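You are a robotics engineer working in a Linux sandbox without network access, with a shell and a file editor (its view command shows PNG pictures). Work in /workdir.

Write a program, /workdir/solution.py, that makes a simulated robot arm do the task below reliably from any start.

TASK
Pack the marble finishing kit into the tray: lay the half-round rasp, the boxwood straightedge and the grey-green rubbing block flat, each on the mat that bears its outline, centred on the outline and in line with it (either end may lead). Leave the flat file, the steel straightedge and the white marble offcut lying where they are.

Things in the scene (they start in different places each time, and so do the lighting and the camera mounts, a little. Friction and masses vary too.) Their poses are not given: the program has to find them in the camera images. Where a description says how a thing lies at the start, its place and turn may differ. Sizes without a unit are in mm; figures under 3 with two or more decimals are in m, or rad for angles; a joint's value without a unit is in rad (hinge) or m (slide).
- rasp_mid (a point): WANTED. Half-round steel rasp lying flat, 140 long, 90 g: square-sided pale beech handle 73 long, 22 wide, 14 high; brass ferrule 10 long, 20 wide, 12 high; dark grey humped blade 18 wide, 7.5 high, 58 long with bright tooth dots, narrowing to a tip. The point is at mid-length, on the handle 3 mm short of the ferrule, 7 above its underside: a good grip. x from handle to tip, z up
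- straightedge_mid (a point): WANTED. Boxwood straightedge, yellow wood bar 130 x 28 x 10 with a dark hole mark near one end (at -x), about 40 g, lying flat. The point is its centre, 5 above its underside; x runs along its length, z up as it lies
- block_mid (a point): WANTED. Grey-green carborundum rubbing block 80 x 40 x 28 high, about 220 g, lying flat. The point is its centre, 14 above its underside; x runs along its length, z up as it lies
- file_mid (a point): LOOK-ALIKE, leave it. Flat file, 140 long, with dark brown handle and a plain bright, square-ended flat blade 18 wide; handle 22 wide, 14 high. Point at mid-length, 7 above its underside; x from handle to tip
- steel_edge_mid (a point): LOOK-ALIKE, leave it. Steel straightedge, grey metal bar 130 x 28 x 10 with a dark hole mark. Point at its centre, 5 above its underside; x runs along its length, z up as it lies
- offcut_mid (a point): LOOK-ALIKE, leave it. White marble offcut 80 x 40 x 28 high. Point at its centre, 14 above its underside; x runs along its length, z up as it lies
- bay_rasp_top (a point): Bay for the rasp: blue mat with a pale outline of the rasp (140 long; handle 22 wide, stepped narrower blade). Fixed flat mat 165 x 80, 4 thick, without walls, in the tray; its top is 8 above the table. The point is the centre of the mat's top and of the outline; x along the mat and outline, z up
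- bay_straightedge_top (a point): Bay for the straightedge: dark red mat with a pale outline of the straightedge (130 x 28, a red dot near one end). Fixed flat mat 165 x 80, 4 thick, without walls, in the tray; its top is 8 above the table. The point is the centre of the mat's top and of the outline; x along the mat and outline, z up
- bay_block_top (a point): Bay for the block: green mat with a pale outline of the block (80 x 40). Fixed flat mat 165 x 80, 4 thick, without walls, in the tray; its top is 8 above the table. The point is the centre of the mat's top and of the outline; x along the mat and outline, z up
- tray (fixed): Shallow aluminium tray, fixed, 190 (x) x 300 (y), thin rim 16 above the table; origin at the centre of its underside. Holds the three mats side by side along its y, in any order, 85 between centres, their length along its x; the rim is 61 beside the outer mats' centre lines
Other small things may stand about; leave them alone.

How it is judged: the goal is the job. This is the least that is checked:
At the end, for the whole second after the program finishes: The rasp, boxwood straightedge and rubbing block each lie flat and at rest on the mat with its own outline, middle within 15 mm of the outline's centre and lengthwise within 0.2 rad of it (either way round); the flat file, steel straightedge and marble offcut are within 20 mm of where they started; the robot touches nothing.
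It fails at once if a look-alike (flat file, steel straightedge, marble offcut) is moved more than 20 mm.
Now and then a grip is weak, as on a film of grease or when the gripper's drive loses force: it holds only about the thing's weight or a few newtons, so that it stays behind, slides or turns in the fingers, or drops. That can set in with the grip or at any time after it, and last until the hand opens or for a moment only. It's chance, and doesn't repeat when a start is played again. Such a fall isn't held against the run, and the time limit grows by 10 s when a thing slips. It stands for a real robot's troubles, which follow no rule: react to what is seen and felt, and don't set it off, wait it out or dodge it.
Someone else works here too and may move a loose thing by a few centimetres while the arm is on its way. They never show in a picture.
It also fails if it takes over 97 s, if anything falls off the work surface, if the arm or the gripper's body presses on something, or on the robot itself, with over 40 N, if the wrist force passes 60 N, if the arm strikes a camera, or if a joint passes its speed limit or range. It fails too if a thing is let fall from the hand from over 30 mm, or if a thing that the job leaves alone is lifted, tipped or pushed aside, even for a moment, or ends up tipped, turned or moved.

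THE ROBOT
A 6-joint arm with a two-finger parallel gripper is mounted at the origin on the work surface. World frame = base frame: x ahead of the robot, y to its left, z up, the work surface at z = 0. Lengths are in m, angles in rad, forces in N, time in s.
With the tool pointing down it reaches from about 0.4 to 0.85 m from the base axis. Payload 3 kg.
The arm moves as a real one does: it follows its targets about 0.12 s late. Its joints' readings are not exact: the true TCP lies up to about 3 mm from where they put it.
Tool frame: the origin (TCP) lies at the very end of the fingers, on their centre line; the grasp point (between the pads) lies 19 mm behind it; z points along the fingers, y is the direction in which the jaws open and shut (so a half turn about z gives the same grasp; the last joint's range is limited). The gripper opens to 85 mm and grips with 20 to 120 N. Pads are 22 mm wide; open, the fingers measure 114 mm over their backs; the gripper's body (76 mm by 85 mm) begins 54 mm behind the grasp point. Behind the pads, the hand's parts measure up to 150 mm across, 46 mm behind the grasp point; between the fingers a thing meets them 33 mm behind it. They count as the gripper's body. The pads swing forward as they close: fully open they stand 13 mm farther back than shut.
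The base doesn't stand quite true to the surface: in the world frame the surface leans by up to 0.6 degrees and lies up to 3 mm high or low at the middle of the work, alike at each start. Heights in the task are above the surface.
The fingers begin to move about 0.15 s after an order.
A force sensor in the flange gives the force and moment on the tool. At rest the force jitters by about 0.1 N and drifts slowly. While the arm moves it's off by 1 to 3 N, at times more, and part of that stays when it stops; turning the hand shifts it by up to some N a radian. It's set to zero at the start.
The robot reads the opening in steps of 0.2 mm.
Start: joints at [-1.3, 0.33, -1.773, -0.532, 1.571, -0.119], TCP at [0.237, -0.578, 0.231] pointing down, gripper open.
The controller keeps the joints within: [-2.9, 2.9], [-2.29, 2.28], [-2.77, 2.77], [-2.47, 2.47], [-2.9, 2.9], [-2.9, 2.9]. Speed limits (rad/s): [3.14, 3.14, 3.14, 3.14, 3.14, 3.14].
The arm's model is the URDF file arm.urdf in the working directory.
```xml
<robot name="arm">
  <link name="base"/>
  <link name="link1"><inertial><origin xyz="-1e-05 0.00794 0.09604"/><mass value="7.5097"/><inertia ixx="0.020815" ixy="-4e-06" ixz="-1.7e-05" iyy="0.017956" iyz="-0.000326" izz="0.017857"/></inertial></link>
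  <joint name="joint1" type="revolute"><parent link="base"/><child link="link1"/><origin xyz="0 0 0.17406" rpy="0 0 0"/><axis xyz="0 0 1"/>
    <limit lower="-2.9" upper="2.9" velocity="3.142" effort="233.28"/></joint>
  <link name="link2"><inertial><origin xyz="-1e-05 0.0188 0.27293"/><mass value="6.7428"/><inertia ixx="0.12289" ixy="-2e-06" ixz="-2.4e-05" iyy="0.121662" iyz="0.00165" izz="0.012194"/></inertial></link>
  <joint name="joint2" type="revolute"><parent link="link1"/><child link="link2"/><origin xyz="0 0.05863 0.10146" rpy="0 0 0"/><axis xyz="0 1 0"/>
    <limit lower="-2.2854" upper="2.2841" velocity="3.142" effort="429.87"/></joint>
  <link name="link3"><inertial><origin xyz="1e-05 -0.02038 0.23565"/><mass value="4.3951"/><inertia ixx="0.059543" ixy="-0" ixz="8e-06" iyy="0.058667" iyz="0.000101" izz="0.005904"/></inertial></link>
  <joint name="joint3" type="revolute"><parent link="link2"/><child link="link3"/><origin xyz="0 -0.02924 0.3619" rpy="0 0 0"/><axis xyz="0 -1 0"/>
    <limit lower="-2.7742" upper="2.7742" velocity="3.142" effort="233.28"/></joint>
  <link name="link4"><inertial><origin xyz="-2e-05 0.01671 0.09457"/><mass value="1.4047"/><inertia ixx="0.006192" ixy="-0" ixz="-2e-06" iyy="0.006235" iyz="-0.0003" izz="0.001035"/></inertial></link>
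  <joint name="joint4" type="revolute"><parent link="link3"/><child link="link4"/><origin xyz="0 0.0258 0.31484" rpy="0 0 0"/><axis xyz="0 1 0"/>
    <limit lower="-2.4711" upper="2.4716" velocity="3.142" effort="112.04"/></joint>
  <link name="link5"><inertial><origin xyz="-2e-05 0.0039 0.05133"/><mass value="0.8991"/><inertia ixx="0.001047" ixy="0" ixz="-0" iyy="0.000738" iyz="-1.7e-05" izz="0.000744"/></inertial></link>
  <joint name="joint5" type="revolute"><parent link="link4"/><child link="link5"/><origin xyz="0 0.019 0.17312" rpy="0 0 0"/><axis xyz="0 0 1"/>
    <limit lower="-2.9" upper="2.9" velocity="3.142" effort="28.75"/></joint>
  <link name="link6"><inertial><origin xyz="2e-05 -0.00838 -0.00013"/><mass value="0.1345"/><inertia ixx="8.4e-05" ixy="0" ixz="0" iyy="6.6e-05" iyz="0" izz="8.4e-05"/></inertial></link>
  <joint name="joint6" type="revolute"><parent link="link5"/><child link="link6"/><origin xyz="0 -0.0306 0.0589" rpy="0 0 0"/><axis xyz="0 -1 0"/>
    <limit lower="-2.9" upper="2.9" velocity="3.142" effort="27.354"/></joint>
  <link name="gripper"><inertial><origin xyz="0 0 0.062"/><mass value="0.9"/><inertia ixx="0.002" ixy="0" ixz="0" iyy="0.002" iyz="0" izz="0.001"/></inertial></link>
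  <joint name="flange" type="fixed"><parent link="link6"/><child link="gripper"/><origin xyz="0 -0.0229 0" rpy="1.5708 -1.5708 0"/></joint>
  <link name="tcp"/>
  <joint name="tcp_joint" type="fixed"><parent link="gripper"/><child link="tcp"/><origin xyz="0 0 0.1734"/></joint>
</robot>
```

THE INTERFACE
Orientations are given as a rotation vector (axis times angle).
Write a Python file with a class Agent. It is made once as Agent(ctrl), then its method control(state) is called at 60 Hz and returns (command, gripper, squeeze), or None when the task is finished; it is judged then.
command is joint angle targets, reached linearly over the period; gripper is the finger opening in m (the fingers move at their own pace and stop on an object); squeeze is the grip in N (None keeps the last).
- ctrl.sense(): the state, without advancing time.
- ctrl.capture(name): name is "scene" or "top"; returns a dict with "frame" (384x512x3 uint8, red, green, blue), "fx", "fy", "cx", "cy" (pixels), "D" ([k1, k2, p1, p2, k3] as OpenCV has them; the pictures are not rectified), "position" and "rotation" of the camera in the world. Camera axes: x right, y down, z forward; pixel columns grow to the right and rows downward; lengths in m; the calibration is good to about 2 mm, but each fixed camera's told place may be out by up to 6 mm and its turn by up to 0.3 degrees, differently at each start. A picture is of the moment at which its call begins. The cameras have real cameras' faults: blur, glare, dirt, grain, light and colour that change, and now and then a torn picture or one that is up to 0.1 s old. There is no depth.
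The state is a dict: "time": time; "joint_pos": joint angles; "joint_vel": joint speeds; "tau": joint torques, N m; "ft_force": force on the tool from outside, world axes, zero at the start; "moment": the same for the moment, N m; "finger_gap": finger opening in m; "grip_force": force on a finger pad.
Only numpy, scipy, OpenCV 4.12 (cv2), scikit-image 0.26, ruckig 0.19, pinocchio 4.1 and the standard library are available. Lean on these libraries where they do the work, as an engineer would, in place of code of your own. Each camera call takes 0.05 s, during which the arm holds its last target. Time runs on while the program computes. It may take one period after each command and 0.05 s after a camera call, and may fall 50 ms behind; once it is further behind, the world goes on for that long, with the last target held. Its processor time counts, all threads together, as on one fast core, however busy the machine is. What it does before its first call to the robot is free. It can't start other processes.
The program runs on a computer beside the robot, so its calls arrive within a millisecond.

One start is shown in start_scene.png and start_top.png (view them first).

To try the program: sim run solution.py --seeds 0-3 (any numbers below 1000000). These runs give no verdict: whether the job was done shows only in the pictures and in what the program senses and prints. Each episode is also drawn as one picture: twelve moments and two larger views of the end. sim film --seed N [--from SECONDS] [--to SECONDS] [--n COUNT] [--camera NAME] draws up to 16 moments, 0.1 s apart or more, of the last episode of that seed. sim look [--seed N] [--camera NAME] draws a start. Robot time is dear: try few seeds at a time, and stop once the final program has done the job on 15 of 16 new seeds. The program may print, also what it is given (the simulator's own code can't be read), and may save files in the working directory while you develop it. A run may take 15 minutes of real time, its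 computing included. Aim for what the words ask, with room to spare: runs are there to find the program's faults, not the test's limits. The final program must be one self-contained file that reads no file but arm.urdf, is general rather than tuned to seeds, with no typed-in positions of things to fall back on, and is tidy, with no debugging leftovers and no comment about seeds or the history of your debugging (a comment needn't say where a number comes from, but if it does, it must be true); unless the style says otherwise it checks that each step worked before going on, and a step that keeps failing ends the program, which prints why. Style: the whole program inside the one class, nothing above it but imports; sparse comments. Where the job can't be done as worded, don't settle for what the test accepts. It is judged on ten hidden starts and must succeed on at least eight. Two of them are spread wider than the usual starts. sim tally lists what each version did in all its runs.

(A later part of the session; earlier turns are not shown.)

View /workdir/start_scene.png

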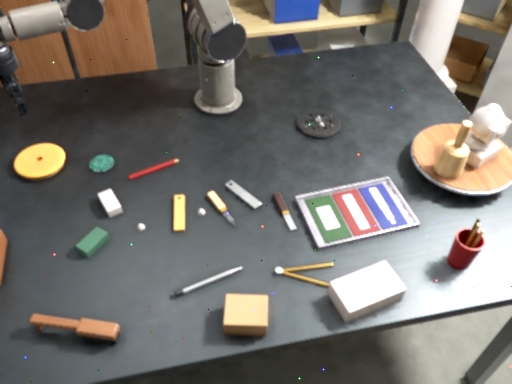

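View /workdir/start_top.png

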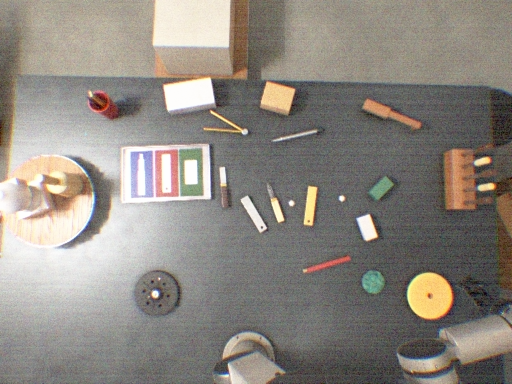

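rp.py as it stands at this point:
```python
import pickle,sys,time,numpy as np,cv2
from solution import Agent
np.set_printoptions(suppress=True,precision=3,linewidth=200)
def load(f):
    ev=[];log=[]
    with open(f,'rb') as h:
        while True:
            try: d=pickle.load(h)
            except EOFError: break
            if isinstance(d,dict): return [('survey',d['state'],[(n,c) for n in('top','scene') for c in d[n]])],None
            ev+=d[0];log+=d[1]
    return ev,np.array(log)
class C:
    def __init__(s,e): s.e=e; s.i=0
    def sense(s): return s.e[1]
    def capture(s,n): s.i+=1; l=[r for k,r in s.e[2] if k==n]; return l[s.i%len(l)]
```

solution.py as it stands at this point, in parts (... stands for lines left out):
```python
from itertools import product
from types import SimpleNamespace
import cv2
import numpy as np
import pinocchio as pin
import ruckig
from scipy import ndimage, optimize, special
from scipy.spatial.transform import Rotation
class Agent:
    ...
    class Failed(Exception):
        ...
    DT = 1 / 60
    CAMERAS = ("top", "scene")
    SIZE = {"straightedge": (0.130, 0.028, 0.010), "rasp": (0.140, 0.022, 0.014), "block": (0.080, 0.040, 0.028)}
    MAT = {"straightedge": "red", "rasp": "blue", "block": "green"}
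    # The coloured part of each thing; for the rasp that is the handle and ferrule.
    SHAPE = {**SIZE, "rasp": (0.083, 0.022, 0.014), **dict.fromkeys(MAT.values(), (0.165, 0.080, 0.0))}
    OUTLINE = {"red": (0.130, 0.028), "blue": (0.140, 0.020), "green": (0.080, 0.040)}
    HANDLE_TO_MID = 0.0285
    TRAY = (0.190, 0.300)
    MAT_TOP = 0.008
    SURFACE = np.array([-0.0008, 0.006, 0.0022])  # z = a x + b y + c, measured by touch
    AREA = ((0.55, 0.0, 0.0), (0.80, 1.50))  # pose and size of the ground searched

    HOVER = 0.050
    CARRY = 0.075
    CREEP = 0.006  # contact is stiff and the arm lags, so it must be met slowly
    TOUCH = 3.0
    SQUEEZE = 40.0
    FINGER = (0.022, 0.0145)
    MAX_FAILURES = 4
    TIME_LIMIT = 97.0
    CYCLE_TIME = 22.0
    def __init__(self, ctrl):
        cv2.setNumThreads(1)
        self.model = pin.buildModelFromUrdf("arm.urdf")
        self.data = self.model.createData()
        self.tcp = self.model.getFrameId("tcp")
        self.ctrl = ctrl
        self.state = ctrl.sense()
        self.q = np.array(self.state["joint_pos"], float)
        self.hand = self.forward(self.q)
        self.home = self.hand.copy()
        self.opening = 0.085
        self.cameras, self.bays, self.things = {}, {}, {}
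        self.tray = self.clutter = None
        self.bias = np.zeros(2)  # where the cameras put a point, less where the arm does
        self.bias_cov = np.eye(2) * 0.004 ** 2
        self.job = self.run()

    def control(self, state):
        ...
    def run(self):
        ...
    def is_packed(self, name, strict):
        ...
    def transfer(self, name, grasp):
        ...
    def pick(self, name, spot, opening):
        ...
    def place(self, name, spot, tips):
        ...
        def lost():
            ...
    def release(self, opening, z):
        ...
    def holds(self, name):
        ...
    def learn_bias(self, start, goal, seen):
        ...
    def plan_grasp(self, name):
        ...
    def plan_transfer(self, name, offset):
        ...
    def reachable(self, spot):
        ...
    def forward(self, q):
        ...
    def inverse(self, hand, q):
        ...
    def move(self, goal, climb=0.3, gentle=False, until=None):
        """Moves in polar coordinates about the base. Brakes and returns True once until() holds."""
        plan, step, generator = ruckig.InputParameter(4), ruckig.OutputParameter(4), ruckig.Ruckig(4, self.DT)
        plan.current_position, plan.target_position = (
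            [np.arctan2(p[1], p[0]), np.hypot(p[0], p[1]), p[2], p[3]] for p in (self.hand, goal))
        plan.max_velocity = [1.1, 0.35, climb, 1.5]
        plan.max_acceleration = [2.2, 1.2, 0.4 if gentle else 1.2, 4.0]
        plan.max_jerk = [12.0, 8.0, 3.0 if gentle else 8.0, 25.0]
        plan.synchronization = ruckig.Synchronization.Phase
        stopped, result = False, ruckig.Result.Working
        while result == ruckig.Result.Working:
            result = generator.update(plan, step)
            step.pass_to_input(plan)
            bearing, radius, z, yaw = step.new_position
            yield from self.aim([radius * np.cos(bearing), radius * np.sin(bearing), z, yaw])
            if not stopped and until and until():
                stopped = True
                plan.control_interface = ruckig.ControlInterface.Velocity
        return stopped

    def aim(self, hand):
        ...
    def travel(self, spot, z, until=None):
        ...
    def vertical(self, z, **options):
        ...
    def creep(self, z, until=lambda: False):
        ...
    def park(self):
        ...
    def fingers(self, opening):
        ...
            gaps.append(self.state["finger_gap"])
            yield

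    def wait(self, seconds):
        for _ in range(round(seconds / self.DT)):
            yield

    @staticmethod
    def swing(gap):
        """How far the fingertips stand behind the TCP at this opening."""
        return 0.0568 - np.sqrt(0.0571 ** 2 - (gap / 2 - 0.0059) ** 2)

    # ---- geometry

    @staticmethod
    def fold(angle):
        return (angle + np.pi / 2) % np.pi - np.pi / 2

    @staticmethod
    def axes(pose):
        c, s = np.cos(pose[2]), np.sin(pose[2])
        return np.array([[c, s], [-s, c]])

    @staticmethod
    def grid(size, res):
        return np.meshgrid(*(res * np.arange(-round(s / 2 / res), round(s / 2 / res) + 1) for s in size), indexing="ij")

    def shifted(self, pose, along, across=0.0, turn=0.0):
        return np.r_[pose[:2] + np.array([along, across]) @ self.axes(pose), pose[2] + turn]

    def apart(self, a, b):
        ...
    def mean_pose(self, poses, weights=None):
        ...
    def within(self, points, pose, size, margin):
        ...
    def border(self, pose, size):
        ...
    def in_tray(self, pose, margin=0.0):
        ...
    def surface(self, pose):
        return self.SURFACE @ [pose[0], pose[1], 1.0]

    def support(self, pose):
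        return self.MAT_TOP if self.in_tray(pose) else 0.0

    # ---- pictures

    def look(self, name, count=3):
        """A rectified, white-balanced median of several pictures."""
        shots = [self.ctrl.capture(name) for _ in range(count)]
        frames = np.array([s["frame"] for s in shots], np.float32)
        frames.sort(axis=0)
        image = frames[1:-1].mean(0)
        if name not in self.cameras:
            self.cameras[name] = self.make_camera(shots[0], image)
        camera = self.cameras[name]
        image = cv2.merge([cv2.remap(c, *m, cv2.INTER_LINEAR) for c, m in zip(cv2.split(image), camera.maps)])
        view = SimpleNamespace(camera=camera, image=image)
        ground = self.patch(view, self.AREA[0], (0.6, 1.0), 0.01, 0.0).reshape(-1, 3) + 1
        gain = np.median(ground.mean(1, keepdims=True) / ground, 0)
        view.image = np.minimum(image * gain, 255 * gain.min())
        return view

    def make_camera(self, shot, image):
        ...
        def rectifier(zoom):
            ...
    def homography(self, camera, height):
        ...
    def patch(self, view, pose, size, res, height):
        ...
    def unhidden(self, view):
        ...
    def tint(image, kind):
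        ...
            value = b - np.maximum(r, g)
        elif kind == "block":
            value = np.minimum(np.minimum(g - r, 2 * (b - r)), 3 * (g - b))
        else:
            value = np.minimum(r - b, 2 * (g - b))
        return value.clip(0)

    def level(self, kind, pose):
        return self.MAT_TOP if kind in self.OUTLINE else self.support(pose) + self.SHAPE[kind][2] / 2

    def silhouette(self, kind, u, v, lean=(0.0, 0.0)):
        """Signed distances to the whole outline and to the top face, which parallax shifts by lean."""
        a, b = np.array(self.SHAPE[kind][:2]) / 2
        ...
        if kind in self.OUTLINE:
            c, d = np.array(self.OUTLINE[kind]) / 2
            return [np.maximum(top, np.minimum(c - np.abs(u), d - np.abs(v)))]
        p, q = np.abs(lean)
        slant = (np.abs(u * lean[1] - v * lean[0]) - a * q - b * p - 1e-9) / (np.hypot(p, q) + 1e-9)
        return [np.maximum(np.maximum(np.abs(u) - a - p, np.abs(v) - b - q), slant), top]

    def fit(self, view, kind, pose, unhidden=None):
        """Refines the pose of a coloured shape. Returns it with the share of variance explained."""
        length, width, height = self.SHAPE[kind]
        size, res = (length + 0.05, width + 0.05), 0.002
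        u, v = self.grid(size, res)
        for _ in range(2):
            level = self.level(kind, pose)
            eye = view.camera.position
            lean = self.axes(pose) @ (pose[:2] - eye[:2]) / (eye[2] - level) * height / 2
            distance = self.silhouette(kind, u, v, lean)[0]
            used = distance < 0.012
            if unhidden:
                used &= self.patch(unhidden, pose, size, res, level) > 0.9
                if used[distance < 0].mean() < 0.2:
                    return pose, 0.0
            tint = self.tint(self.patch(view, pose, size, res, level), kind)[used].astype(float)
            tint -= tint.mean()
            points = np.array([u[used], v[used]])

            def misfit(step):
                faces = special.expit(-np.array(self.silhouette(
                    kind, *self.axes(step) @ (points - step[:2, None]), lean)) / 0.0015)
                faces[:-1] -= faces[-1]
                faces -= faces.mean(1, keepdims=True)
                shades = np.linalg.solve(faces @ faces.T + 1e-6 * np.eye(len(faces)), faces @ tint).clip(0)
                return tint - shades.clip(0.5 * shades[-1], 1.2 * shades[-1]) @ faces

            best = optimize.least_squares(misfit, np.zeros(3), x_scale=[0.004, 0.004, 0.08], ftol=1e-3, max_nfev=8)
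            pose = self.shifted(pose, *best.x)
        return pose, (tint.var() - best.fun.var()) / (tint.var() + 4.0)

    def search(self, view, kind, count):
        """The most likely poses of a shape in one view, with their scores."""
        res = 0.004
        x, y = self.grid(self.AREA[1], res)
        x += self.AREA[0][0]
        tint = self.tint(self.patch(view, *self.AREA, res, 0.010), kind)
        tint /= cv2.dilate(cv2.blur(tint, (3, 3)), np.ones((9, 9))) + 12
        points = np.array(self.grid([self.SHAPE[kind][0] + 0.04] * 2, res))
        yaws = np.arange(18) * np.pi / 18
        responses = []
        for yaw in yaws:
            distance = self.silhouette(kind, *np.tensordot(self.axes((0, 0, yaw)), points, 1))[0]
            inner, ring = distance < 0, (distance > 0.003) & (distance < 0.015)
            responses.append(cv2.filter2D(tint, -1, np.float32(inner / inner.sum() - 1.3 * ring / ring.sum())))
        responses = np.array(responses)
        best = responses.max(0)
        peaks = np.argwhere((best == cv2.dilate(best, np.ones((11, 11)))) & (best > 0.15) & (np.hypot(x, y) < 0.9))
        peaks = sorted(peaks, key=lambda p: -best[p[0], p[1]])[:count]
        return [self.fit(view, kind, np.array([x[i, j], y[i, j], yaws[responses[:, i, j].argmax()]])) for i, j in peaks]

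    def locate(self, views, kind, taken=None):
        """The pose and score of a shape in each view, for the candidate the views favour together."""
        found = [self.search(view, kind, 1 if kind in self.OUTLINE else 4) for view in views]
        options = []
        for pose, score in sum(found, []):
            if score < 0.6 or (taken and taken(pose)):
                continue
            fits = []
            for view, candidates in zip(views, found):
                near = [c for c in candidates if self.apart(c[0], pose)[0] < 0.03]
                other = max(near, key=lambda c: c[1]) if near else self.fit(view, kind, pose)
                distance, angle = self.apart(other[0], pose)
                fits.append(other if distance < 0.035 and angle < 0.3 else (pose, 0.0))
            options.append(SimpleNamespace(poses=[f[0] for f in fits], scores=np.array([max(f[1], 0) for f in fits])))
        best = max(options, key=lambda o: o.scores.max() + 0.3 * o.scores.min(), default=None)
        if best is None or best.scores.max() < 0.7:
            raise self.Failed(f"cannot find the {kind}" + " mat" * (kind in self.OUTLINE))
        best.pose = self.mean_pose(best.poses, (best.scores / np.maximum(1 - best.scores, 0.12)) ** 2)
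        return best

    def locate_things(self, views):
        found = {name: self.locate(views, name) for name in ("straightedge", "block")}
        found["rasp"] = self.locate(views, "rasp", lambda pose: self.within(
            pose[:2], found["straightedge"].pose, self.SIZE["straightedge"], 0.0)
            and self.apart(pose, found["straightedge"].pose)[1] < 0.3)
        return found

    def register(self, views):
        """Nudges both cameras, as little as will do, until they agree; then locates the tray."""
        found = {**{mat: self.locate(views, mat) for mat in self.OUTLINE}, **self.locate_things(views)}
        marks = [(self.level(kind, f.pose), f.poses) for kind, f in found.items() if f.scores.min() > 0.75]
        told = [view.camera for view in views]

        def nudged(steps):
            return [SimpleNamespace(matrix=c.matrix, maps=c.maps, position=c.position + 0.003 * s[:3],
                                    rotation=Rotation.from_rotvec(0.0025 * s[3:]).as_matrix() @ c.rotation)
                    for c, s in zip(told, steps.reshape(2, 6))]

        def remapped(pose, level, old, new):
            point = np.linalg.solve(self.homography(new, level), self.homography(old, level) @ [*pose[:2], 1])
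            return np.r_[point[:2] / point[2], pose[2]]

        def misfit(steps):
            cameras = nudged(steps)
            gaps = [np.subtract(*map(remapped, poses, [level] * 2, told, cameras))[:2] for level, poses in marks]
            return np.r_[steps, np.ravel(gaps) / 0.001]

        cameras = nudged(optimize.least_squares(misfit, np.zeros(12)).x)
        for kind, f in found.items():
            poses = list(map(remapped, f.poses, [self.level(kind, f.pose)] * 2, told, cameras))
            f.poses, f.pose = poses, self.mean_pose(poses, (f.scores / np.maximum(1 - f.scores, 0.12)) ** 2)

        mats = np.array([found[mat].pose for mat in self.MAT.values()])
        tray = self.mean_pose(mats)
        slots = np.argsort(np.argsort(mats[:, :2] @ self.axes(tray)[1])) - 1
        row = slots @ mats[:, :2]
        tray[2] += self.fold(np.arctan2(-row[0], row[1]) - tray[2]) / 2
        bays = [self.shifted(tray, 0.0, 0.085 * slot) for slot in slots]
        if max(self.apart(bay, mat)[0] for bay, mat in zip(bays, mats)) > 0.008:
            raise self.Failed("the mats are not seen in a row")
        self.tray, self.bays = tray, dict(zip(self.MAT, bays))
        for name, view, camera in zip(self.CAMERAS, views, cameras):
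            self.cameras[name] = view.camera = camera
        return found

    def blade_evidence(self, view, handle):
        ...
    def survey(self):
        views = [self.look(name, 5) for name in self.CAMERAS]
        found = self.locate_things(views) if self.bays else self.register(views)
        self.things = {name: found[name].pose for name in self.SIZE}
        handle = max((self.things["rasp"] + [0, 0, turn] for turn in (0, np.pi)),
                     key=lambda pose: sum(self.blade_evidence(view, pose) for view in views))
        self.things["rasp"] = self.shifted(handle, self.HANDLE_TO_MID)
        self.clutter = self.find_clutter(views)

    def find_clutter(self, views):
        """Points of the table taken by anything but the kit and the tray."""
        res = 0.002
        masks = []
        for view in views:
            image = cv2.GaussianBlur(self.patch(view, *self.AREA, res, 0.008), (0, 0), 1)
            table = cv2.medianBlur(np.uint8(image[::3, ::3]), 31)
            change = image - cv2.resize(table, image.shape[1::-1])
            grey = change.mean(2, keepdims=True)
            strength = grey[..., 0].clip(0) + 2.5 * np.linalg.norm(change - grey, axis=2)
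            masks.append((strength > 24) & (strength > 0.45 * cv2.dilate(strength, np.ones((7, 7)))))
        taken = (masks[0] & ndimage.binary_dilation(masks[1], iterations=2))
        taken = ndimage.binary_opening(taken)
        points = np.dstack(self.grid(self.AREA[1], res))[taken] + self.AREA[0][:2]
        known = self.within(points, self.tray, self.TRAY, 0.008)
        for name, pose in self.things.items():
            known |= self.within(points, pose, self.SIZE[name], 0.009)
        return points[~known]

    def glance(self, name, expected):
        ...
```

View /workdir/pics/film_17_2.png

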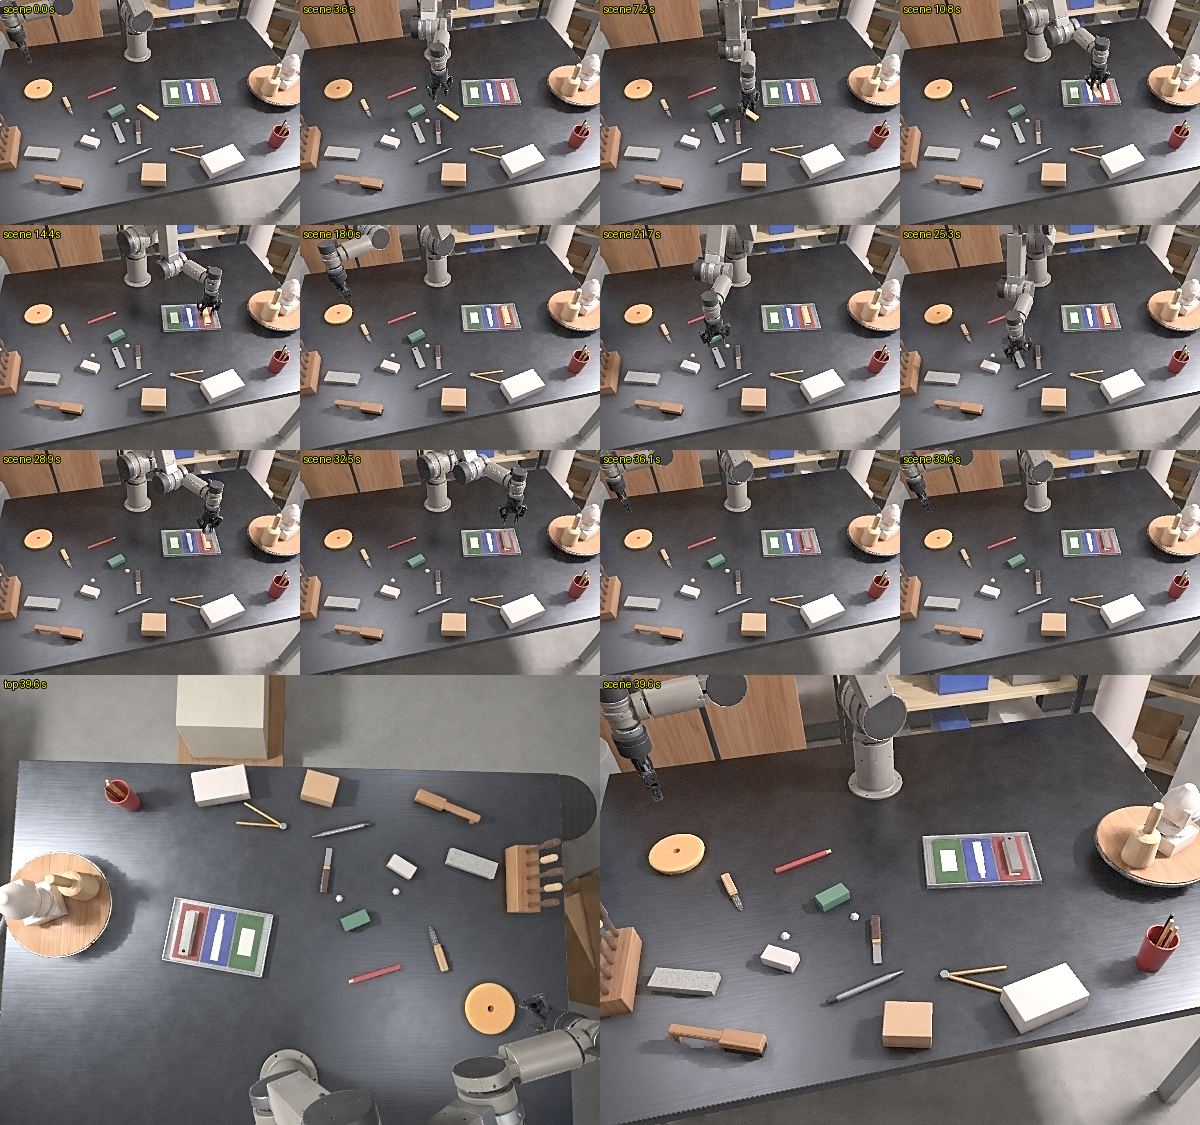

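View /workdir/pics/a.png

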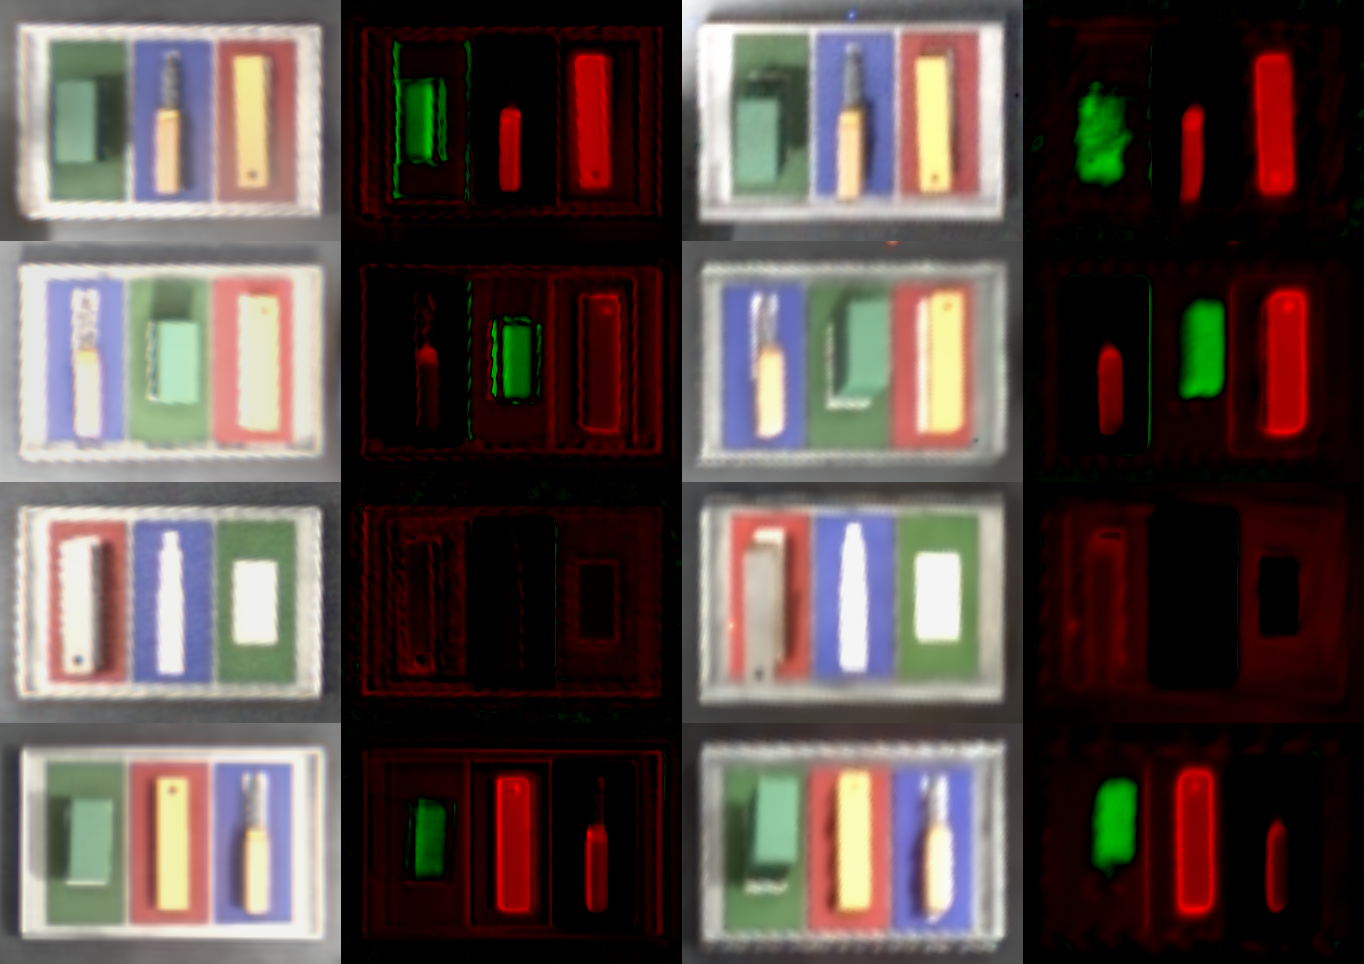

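```bash
cd /workdir; cat > ed.py <<'E'
import re
def setm(s,name,new):
    m=re.search(r'(    @staticmethod\n)?    def %s\(.*?\n(?=\n    (def |@|# ----)|\Z)'%name,s,re.S); assert m,name
    return s[:m.start()]+new.strip('\n')+'\n'+s[m.end():]
def rep(s,a,b):
    assert s.count(a)==1,(a,s.count(a)); return s.replace(a,b)
E
cat > e1.py <<'E'
from ed import *
s=open('solution.py').read()
s=setm(s,'look','''
    def look(self, name, count=3):
        """A rectified, trimmed mean of several pictures."""
        shots = [self.ctrl.capture(name) for _ in range(count)]
        frames = np.array([s["frame"] for s in shots], np.float32)
        image = (frames.sum(0) - frames.min(0) - frames.max(0)) / (count - 2)
        if name not in self.cameras:
            self.cameras[name] = self.make_camera(shots[0], image)
        camera = self.cameras[name]
        image = cv2.merge([cv2.remap(c, *m, cv2.INTER_LINEAR) for c, m in zip(cv2.split(image), camera.maps)])
        return SimpleNamespace(name=name, camera=camera, image=image)
''')
s=rep(s,'''    def level(self''','''    @staticmethod
    def colour_match(colour, kind):
        """From 0 to 1: could a face of this colour belong to that kind of thing?"""
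        r, g, b = colour
        hue = (g - b) / max(r - b, 1)
        if kind == "straightedge":
            return np.interp(g - b, (18, 35), (0, 1)) * np.interp(hue, (0.5, 0.62, 1.15, 1.4), (0, 1, 1, 0))
        if kind == "rasp":
            return np.interp(r - b, (10, 30), (0, 1)) * np.interp(hue, (0.25, 0.38, 1.15, 1.4), (0, 1, 1, 0))
        return np.interp(g - r, (10, 22), (0, 1)) if kind == "block" else 1.0

    def level(self''')
s=setm(s,'fit','''
    def fit(self, view, kind, pose, unhidden=None):
        """Refines a shape's pose. Its score is the share of the picture it explains, if its colour is right."""
        length, width, height = self.SHAPE[kind]
        size, res = (length + 0.05, width + 0.05), 0.0025
        u, v = self.grid(size, res)
        for _ in range(2):
            level = self.level(kind, pose)
            eye = view.camera.position
            lean = self.axes(pose) @ (pose[:2] - eye[:2]) / (eye[2] - level) * height / 2
            distances = self.silhouette(kind, u, v, lean)
            used = distances[0] < (0.006 if kind in self.OUTLINE else 0.013)
            face = distances[-1] < -0.004
            if unhidden:
                used &= self.patch(unhidden, pose, size, res, level) > 0.9
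                if used[face].mean() < 0.15:
                    return pose, 0.0
            image = self.patch(view, pose, size, res, level)
            match = self.colour_match(np.median(image[used & face], 0), kind)
            points = np.array([u[used], v[used]])
            ground = np.ones((used.sum(), 1))
            if kind in self.OUTLINE:
                pixels = self.tint(image, kind)[used, None]
            else:
                pixels = image[used] - 0.65 * image[used].mean(1, keepdims=True)  # plays down shadows
                if self.in_tray(pose, 0.08):
                    inside = self.within(points.T @ self.axes(pose) + pose[:2], self.tray, self.TRAY, 0.008)
                    empty = self.patch(self.first_views[view.name], pose, size, res, level)[used]
                    ground = np.c_[ground, inside, inside[:, None] * empty / 255]

            def unexplained(basis):
                return pixels - basis @ np.linalg.solve(basis.T @ basis + 0.01 * np.eye(basis.shape[1]), basis.T @ pixels)

            def misfit(step):
                faces = special.expit(-np.array(self.silhouette(
                    kind, *self.axes(step) @ (points - step[:2, None]), lean)) / 0.0015)
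                bloom = 4 * faces[0] * (1 - faces[0])
                return unexplained(np.c_[ground, faces.T, bloom]).ravel()

            best = optimize.least_squares(misfit, np.zeros(3), x_scale=[0.004, 0.004, 0.08], ftol=3e-3, max_nfev=8)
            pose = self.shifted(pose, *best.x)
        total = unexplained(ground).var()
        return pose, match * (total - best.fun.var()) / (total + 2.0)
''')
s=rep(s,"np.ones((9, 9))) + 12","np.ones((9, 9))) + 20")
s=setm(s,'locate','''
    def locate(self, views, kind, taken=None):
        """The pose and score of a shape in each view, for the candidate the views favour together."""
        found = [self.search(view, kind, 1 if kind in self.OUTLINE else 4) for view in views]
        options = []
        for pose, score in sum(found, []):
            if score < 0.5 or self.is_bystander(kind, pose) or (taken and taken(pose)):
                continue
            fits = []
            for view, candidates in zip(views, found):
                near = [c for c in candidates if self.apart(c[0], pose)[0] < 0.03]
                other = max(near, key=lambda c: c[1]) if near else self.fit(view, kind, pose)
                distance, angle = self.apart(other[0], pose)
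                fits.append(other if distance < 0.035 and angle < 0.3 else (pose, 0.0))
            options.append(SimpleNamespace(poses=[f[0] for f in fits], scores=np.array([max(f[1], 0) for f in fits])))
        best = max(options, key=lambda o: o.scores.max() + 0.1 * o.scores.min(), default=None)
        if best is None or best.scores.max() < 0.7:
            raise self.Failed(f"cannot find the {kind}" + " mat" * (kind in self.OUTLINE))
        best.weights = (best.scores / np.maximum(1 - best.scores, 0.12)) ** 2
        best.pose = self.mean_pose(best.poses, best.weights)
        return best

    def is_bystander(self, kind, pose):
        """Was this place filled at the start by something that is not part of the kit?"""
        length, width, _ = self.SHAPE[kind]
        return self.within(self.bystanders, pose, (length, width), 0.0).sum() * self.MAP_RES ** 2 > 0.6 * length * width
''')
s=rep(s,"self.mean_pose(poses, (f.scores / np.maximum(1 - f.scores, 0.12)) ** 2)","self.mean_pose(poses, f.weights)")
s=rep(s,'''        for name, view, camera in zip(self.CAMERAS, views, cameras):
            self.cameras[name] = view.camera = camera
''','''        for view, camera in zip(views, cameras):
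            self.cameras[view.name] = view.camera = camera
            self.first_views[view.name] = view
''')
s=rep(s,'''        self.cameras, self.bays, self.things = {}, {}, {}
        self.tray = self.clutter = None
''','''        self.cameras, self.first_views, self.bays, self.things = {}, {}, {}, {}
        self.tray = self.last_scene = None
        self.clutter = self.bystanders = np.empty((0, 2))
''')
s=rep(s,'''        self.clutter = self.find_clutter(views)
''','''        self.clutter = self.find_clutter(views)
        if not len(self.bystanders):
            self.bystanders = self.clutter
        self.last_scene = views[1]
''')
s=rep(s,'''the tray."""
        res = 0.002
''','''the tray."""
        res = self.MAP_RES
''')
s=rep(s,'''ground searched
''','''ground searched
    MAP_RES = 0.002
''')
s=rep(s,"[1.1, 0.35, climb, 1.5]","[1.0, 0.35, climb, 1.4]")
s=rep(s,"climb=0.3","climb=0.22")
open('solution.py','w').write(s)
E
python3 e1.py
cat > off.py <<'E'
from rp import *
class A(Agent):
    def locate(s,v,k,t=None):
        s.sc=[]
        try: r=super().locate(v,k,t)
        except s.Failed: print('FAILED',k,s.sc); raise
        r.other=max([c[1] for c in s.sc if s.apart(c[0],r.pose)[0]>.03 and not (t and t(c[0]))],default=0); s.f[k]=r; s.v=v; return r
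    def fit(s,*a):
        r=super().fit(*a); s.sc.append(r); return r
for f in sys.argv[1:]:
    ev,log=load(f); c=C(ev[0]); a=A(c); print(f)
    for e in ev:
        c.e=e; a.state=e[1]; a.f={}
        if e[0]=='survey':
            t=time.process_time()
            try: a.survey()
            except a.Failed as x: print(x); continue
            h=a.shifted(a.things['rasp'],-a.HANDLE_TO_MID)
            print('  S %.1f'%(time.process_time()-t),' '.join(f"{k[:3]}{x.scores.round(2)}/{x.other:.2f}{((x.poses[0]-x.poses[1])[:2]*1000).round(1)}{a.fold(x.poses[0][2]-x.poses[1][2]):.2f}" for k,x in a.f.items() if k in a.SIZE),
              'mats',np.min([x.scores for k,x in a.f.items() if k not in a.SIZE] or [0],0).round(2),'blade',np.array([sum(a.blade_evidence(v,h+[0,0,t]) for v in a.v) for t in (0,np.pi)]).round(),
              [((a.things[n]-a.bays[n])[:2]*1000).round().tolist() for n in a.SIZE if a.in_tray(a.things[n])])
        else:
            a.hand,a.bias=e[5:7]; a.sc=[]
            try: a.glance(e[3],e[4])
            except a.Failed as x: print(x)
            p,sc=a.sc[-1]; p=a.shifted(p,.0285*(e[3]=='rasp'))
            print('    G',e[3][:5],'tray' if a.in_tray(e[4]) else '',round(sc,2),((p-e[4])*1000).round(1))
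E
OMP_NUM_THREADS=1 python3 off.py data/s{4..11}.pkl data/r_*
```

```text
data/s4.pkl
  S 1.3 str[0.96 0.95]/0.69[ 1.3 -0. ]-0.01 blo[0.88 0.83]/0.57[ 0.5 -0.5]-0.06 ras[0.92 0.84]/0.45[-2.   0.8]-0.02 mats [0.82 0.8 ] blade [237.  16.] []
data/s5.pkl
  S 1.3 str[0.97 0.95]/0.65[0.8 0.5]-0.01 blo[0.91 0.89]/0.58[-0.4 -0.9]-0.02 ras[0.92 0.91]/0.62[-0.3  0.5]-0.00 mats [0.48 0.85] blade [185.  24.] []
data/s6.pkl
  S 1.7 str[0.95 0.96]/0.10[1.5 0.6]-0.00 blo[0.91 0.9 ]/0.50[0.4 0.5]0.02 ras[0.91 0.93]/0.42[-1.5 -1. ]0.00 mats [0.78 0.82] blade [167.   3.] []
data/s7.pkl
  S 1.8 str[0.97 0.96]/0.49[ 1.7 -0.3]0.01 blo[0.93 0.91]/0.70[-1.6 -0.2]-0.00 ras[0.94 0.93]/0.71[-0.1  0.6]0.00 mats [0.78 0.86] blade [183.   1.] []
data/s8.pkl
  S 1.8 str[0.97 0.95]/0.68[-0.1 -0.2]-0.00 blo[0.93 0.83]/0.56[-0.5 -1.7]-0.02 ras[0.95 0.88]/0.64[1.2 1.8]0.01 mats [0.72 0.83] blade [238.   1.] []
data/s9.pkl
  S 1.5 str[0.94 0.95]/0.61[-0.1  0. ]-0.01 blo[0.94 0.6 ]/0.56[15.7 -1.3]-0.03 ras[0.92 0.9 ]/0.41[ 0.3 -0.6]-0.01 mats [0.8  0.87] blade [239.   4.] []
data/s10.pkl
  S 1.3 str[0.95 0.96]/0.56[0.3 0. ]-0.00 blo[0.89 0.87]/0.59[-1.  -0.2]0.01 ras[0.9  0.92]/0.42[ 0.6 -0.2]0.01 mats [0.78 0.88] blade [204.   3.] []
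data/s11.pkl
  S 1.2 str[0.26 0.95]/0.64[ 4.4 -0.4]-0.01 blo[0.91 0.84]/0.56[-0.3 -0.6]-0.03 ras[0.54 0.88]/0.60[2.8 1.1]-0.01 mats [0.55 0.87] blade [198.   2.] []
data/r_6064095163.pkl
  S 1.5 str[0.97 0.97]/0.42[1.8 0.1]-0.00 blo[0.94 0.93]/0.00[ 1.  -0.6]0.00 ras[0.91 0.92]/0.50[-1.7  0. ]-0.01 mats [0.79 0.85] blade [182.   4.] []
    G strai  0.97 [-1.6  1.6 -1.7]
    G strai tray 0.77 [ -0.8   5.5 -13.1]
  S 0.7 str[0.57 0.77]/0.51[-1.7 -2.5]0.01 blo[0.94 0.93]/0.00[ 1.1 -0.7]0.01 ras[0.91 0.92]/0.52[-0.7  0.3]-0.01 mats 0 blade [190.   3.] [[-4.0, 6.0]]
    G strai  0.0 [-0.3 -0.7 -4.5]
    G strai tray 0.0 [  1.1   6.4 -61.7]
FAILED straightedge [(array([ 0.364, -0.448,  0.307]), np.float64(0.34212002662571667)), (array([0.791, 0.099, 0.961]), np.float64(0.24798249056864874)), (array([ 0.886, -0.046,  2.938]), np.float64(0.17765998050318246)), (array([ 0.868, -0.104,  2.993]), np.float64(0.1718430314270315)), (array([ 0.373, -0.445,  0.314]), np.float64(0.5631280028993686)), (array([0.766, 0.107, 1.594]), np.float64(0.23256199830456437)), (array([ 0.536, -0.684,  0.116]), np.float64(0.0)), (array([ 0.853, -0.106,  2.919]), np.float64(0.22571194970199915))]
cannot find the straightedge
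FAILED straightedge [(array([ 0.376, -0.444,  0.312]), np.float64(0.33108771777903445)), (array([0.791, 0.099, 0.962]), np.float64(0.19156731113254918)), (array([0.762, 0.109, 1.583]), np.float64(0.056390539358218)), (array([ 0.867, -0.104,  2.978]), np.float64(0.13295069035429774)), (array([ 0.373, -0.445,  0.313]), np.float64(0.6267497068759573)), (array([0.766, 0.107, 1.594]), np.float64(0.25370205064999735)), (array([ 0.536, -0.684,  0.118]), np.float64(0.0)), (array([ 0.853, -0.106,  2.919]), np.float64(0.22509599229676547))]
cannot find the straightedge
FAILED straightedge [(array([ 0.379, -0.443,  0.318]), np.float64(0.2770649860165743)), (array([0.791, 0.099, 0.955]), np.float64(0.2732196062794558)), (array([0.762, 0.109, 1.585]), np.float64(0.11070777730575286)), (array([ 0.868, -0.104,  2.992]), np.float64(0.15576887318385488)), (array([ 0.373, -0.445,  0.314]), np.float64(0.6172635745165025)), (array([0.766, 0.107, 1.594]), np.float64(0.24628703165255508)), (array([ 0.536, -0.684,  0.117]), np.float64(0.0)), (array([ 0.853, -0.106,  2.919]), np.float64(0.22557031344035505))]
cannot find the straightedge
FAILED straightedge [(array([ 0.376, -0.444,  0.314]), np.float64(0.3249458054793658)), (array([0.791, 0.099, 0.957]), np.float64(0.2500973988190073)), (array([0.762, 0.109, 1.578]), np.float64(0.06068002684497415)), (array([ 0.888, -0.047,  2.956]), np.float64(0.1789196354909011)), (array([ 0.373, -0.445,  0.314]), np.float64(0.5810399571804261)), (array([0.766, 0.107, 1.594]), np.float64(0.24629549516645358)), (array([ 0.536, -0.684,  0.117]), np.float64(0.0)), (array([ 0.853, -0.106,  2.919]), np.float64(0.22468582979597468))]
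cannot find the straightedge
data/r_6064155540.pkl
  S 1.3 str[0.97 0.96]/0.71[-0.2  0.2]-0.00 blo[0.9  0.94]/0.57[-0.  -0.2]-0.00 ras[0.94 0.86]/0.62[ 1.7 -1.8]0.01 mats [0.78 0.84] blade [258.  22.] []
    G rasp  0.97 [-15.5  24.7   3.7]
  S 0.6 str[0.97 0.96]/0.76[-0.3  0.2]-0.00 blo[0.9  0.94]/0.57[ 0.1 -0.2]-0.00 ras[0.94 0.87]/0.61[ 1.6 -1.5]0.01 mats 0 blade [276.  16.] []
    G rasp  0.96 [ -2.6   4.  -12.4]
    G rasp tray 0.68 [ -1.9   2.4 -14.6]
    G strai  0.97 [  0.2   2.8 -14.7]
    G strai tray 0.85 [0.2 1.6 6.5]
    G block  0.92 [  1.9   1.7 -42.6]
    G block tray 0.65 [  -5.9    1.  -140.5]
FAILED block [(array([0.387, 0.182, 0.03 ]), np.float64(0.6586954119157804)), (array([ 0.253, -0.403,  1.599]), np.float64(0.4214788941575916)), (array([0.371, 0.189, 0.049]), np.float64(0.48341662899314697)), (array([ 0.277, -0.408, -0.048]), np.float64(0.5714347906648686))]
cannot find the block
FAILED block [(array([0.387, 0.182, 0.03 ]), np.float64(0.6558511292820803)), (array([ 0.253, -0.403,  1.599]), np.float64(0.4223102966222294)), (array([0.372, 0.189, 0.046]), np.float64(0.5065851628327007)), (array([ 0.277, -0.408, -0.047]), np.float64(0.5720664573957054))]
cannot find the block
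FAILED block [(array([0.387, 0.182, 0.029]), np.float64(0.6588628698642459)), (array([ 0.252, -0.404,  1.997]), np.float64(0.46089794970011033)), (array([0.372, 0.189, 0.046]), np.float64(0.5068744935256917)), (array([ 0.277, -0.408, -0.044]), np.float64(0.5725469340848008))]
cannot find the block
FAILED block [(array([0.387, 0.182, 0.03 ]), np.float64(0.6581143279902619)), (array([ 0.253, -0.404,  1.785]), np.float64(0.4398151505555672)), (array([0.372, 0.189, 0.05 ]), np.float64(0.4935173054740768)), (array([ 0.277, -0.408, -0.046]), np.float64(0.5713773167578506))]
cannot find the block
data/r_6064464599.pkl
  S 1.3 str[0.94 0.95]/0.28[1.6 0.8]-0.00 blo[0.91 0.84]/0.00[-1.8 -0.8]0.01 ras[0.91 0.9 ]/0.64[0.4 0.2]-0.01 mats [0.57 0.81] blade [167.   4.] []
    G strai  0.96 [-3.5  0.4  0.9]
    G strai tray 0.89 [ 0.7  2.4 29.4]
    G rasp  0.91 [-6.3 -0.   9.3]
    G rasp tray 0.75 [  1.9  -0.7 -49.1]
    G block  0.58 [  2.7   3.9 -25.7]
    G block tray 0.54 [  1.1  -2.6 -99. ]
FAILED block [(array([0.584, 0.414, 2.94 ]), np.float64(0.5784775868669685)), (array([0.585, 0.413, 2.888]), np.float64(0.6411578045483183))]
cannot find the block
data/r_6064620928.pkl
  S 1.2 str[0.76 0.97]/0.55[0.1 0.2]-0.00 blo[0.91 0.92]/0.58[-0.  0.]-0.01 ras[0.1  0.89]/0.41[-3.7  0.7]-0.03 mats [0.87 0.85] blade [150.   0.] []
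    G strai  0.98 [-0.3  1.4 -0.4]
    G strai tray 0.8 [ 1.2  5.4 -9.2]
    G rasp  0.97 [ 0.5  2.7 -7.7]
    G rasp tray 0.89 [ 4.4  3.3 17.5]
    G block  0.91 [-1.2  1.7 -6.5]
    G block tray 0.44 [ -0.7   1.8 -38.3]
FAILED straightedge [(array([0.507, 0.449, 0.183]), np.float64(0.5004991316675704)), (array([ 0.502,  0.578, -0.057]), np.float64(0.06549541428394774)), (array([0.482, 0.579, 2.943]), np.float64(0.04838367484958481)), (array([ 0.237, -0.616,  0.859]), np.float64(0.3033076668416328)), (array([0.765, 0.108, 1.579]), np.float64(0.3395939594978231)), (array([0.788, 0.093, 0.96 ]), np.float64(0.11767187939478338)), (array([0.505, 0.457, 0.183]), np.float64(0.6430038731282808)), (array([0.582, 0.291, 0.161]), np.float64(0.2884972895073946))]
cannot find the straightedge
FAILED straightedge [(array([0.507, 0.449, 0.183]), np.float64(0.49804231427528756)), (array([ 0.502,  0.578, -0.056]), np.float64(0.06149778803774234)), (array([0.482, 0.579, 2.943]), np.float64(0.049266656357018546)), (array([ 0.237, -0.616,  0.859]), np.float64(0.30376542812003005)), (array([0.765, 0.108, 1.58 ]), np.float64(0.3392309914422076)), (array([0.788, 0.093, 0.959]), np.float64(0.11293934543169816)), (array([0.505, 0.457, 0.182]), np.float64(0.64199201579825)), (array([0.582, 0.291, 0.161]), np.float64(0.298397494763764))]
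cannot find the straightedge
FAILED straightedge [(array([0.507, 0.449, 0.183]), np.float64(0.49826244461427494)), (array([ 0.501,  0.578, -0.066]), np.float64(0.055216834833061015)), (array([0.483, 0.578, 2.953]), np.float64(0.048574386805451716)), (array([ 0.237, -0.616,  0.859]), np.float64(0.3035486619229221)), (array([0.765, 0.108, 1.579]), np.float64(0.3410391791365015)), (array([0.505, 0.457, 0.182]), np.float64(0.670879467722447)), (array([0.788, 0.093, 0.959]), np.float64(0.09517970910081867)), (array([0.582, 0.291, 0.161]), np.float64(0.28127763185618615))]
cannot find the straightedge
FAILED straightedge [(array([0.507, 0.449, 0.184]), np.float64(0.5006922644041538)), (array([ 0.501,  0.578, -0.066]), np.float64(0.055689503544277194)), (array([0.483, 0.578, 2.954]), np.float64(0.040381420656354264)), (array([ 0.237, -0.616,  0.859]), np.float64(0.3034102759536024)), (array([0.765, 0.108, 1.579]), np.float64(0.33924685589196996)), (array([0.505, 0.457, 0.182]), np.float64(0.6683754571100647)), (array([0.788, 0.093, 0.959]), np.float64(0.10939472217133896)), (array([0.582, 0.291, 0.16 ]), np.float64(0.2785051466000066))]
cannot find the straightedge
```

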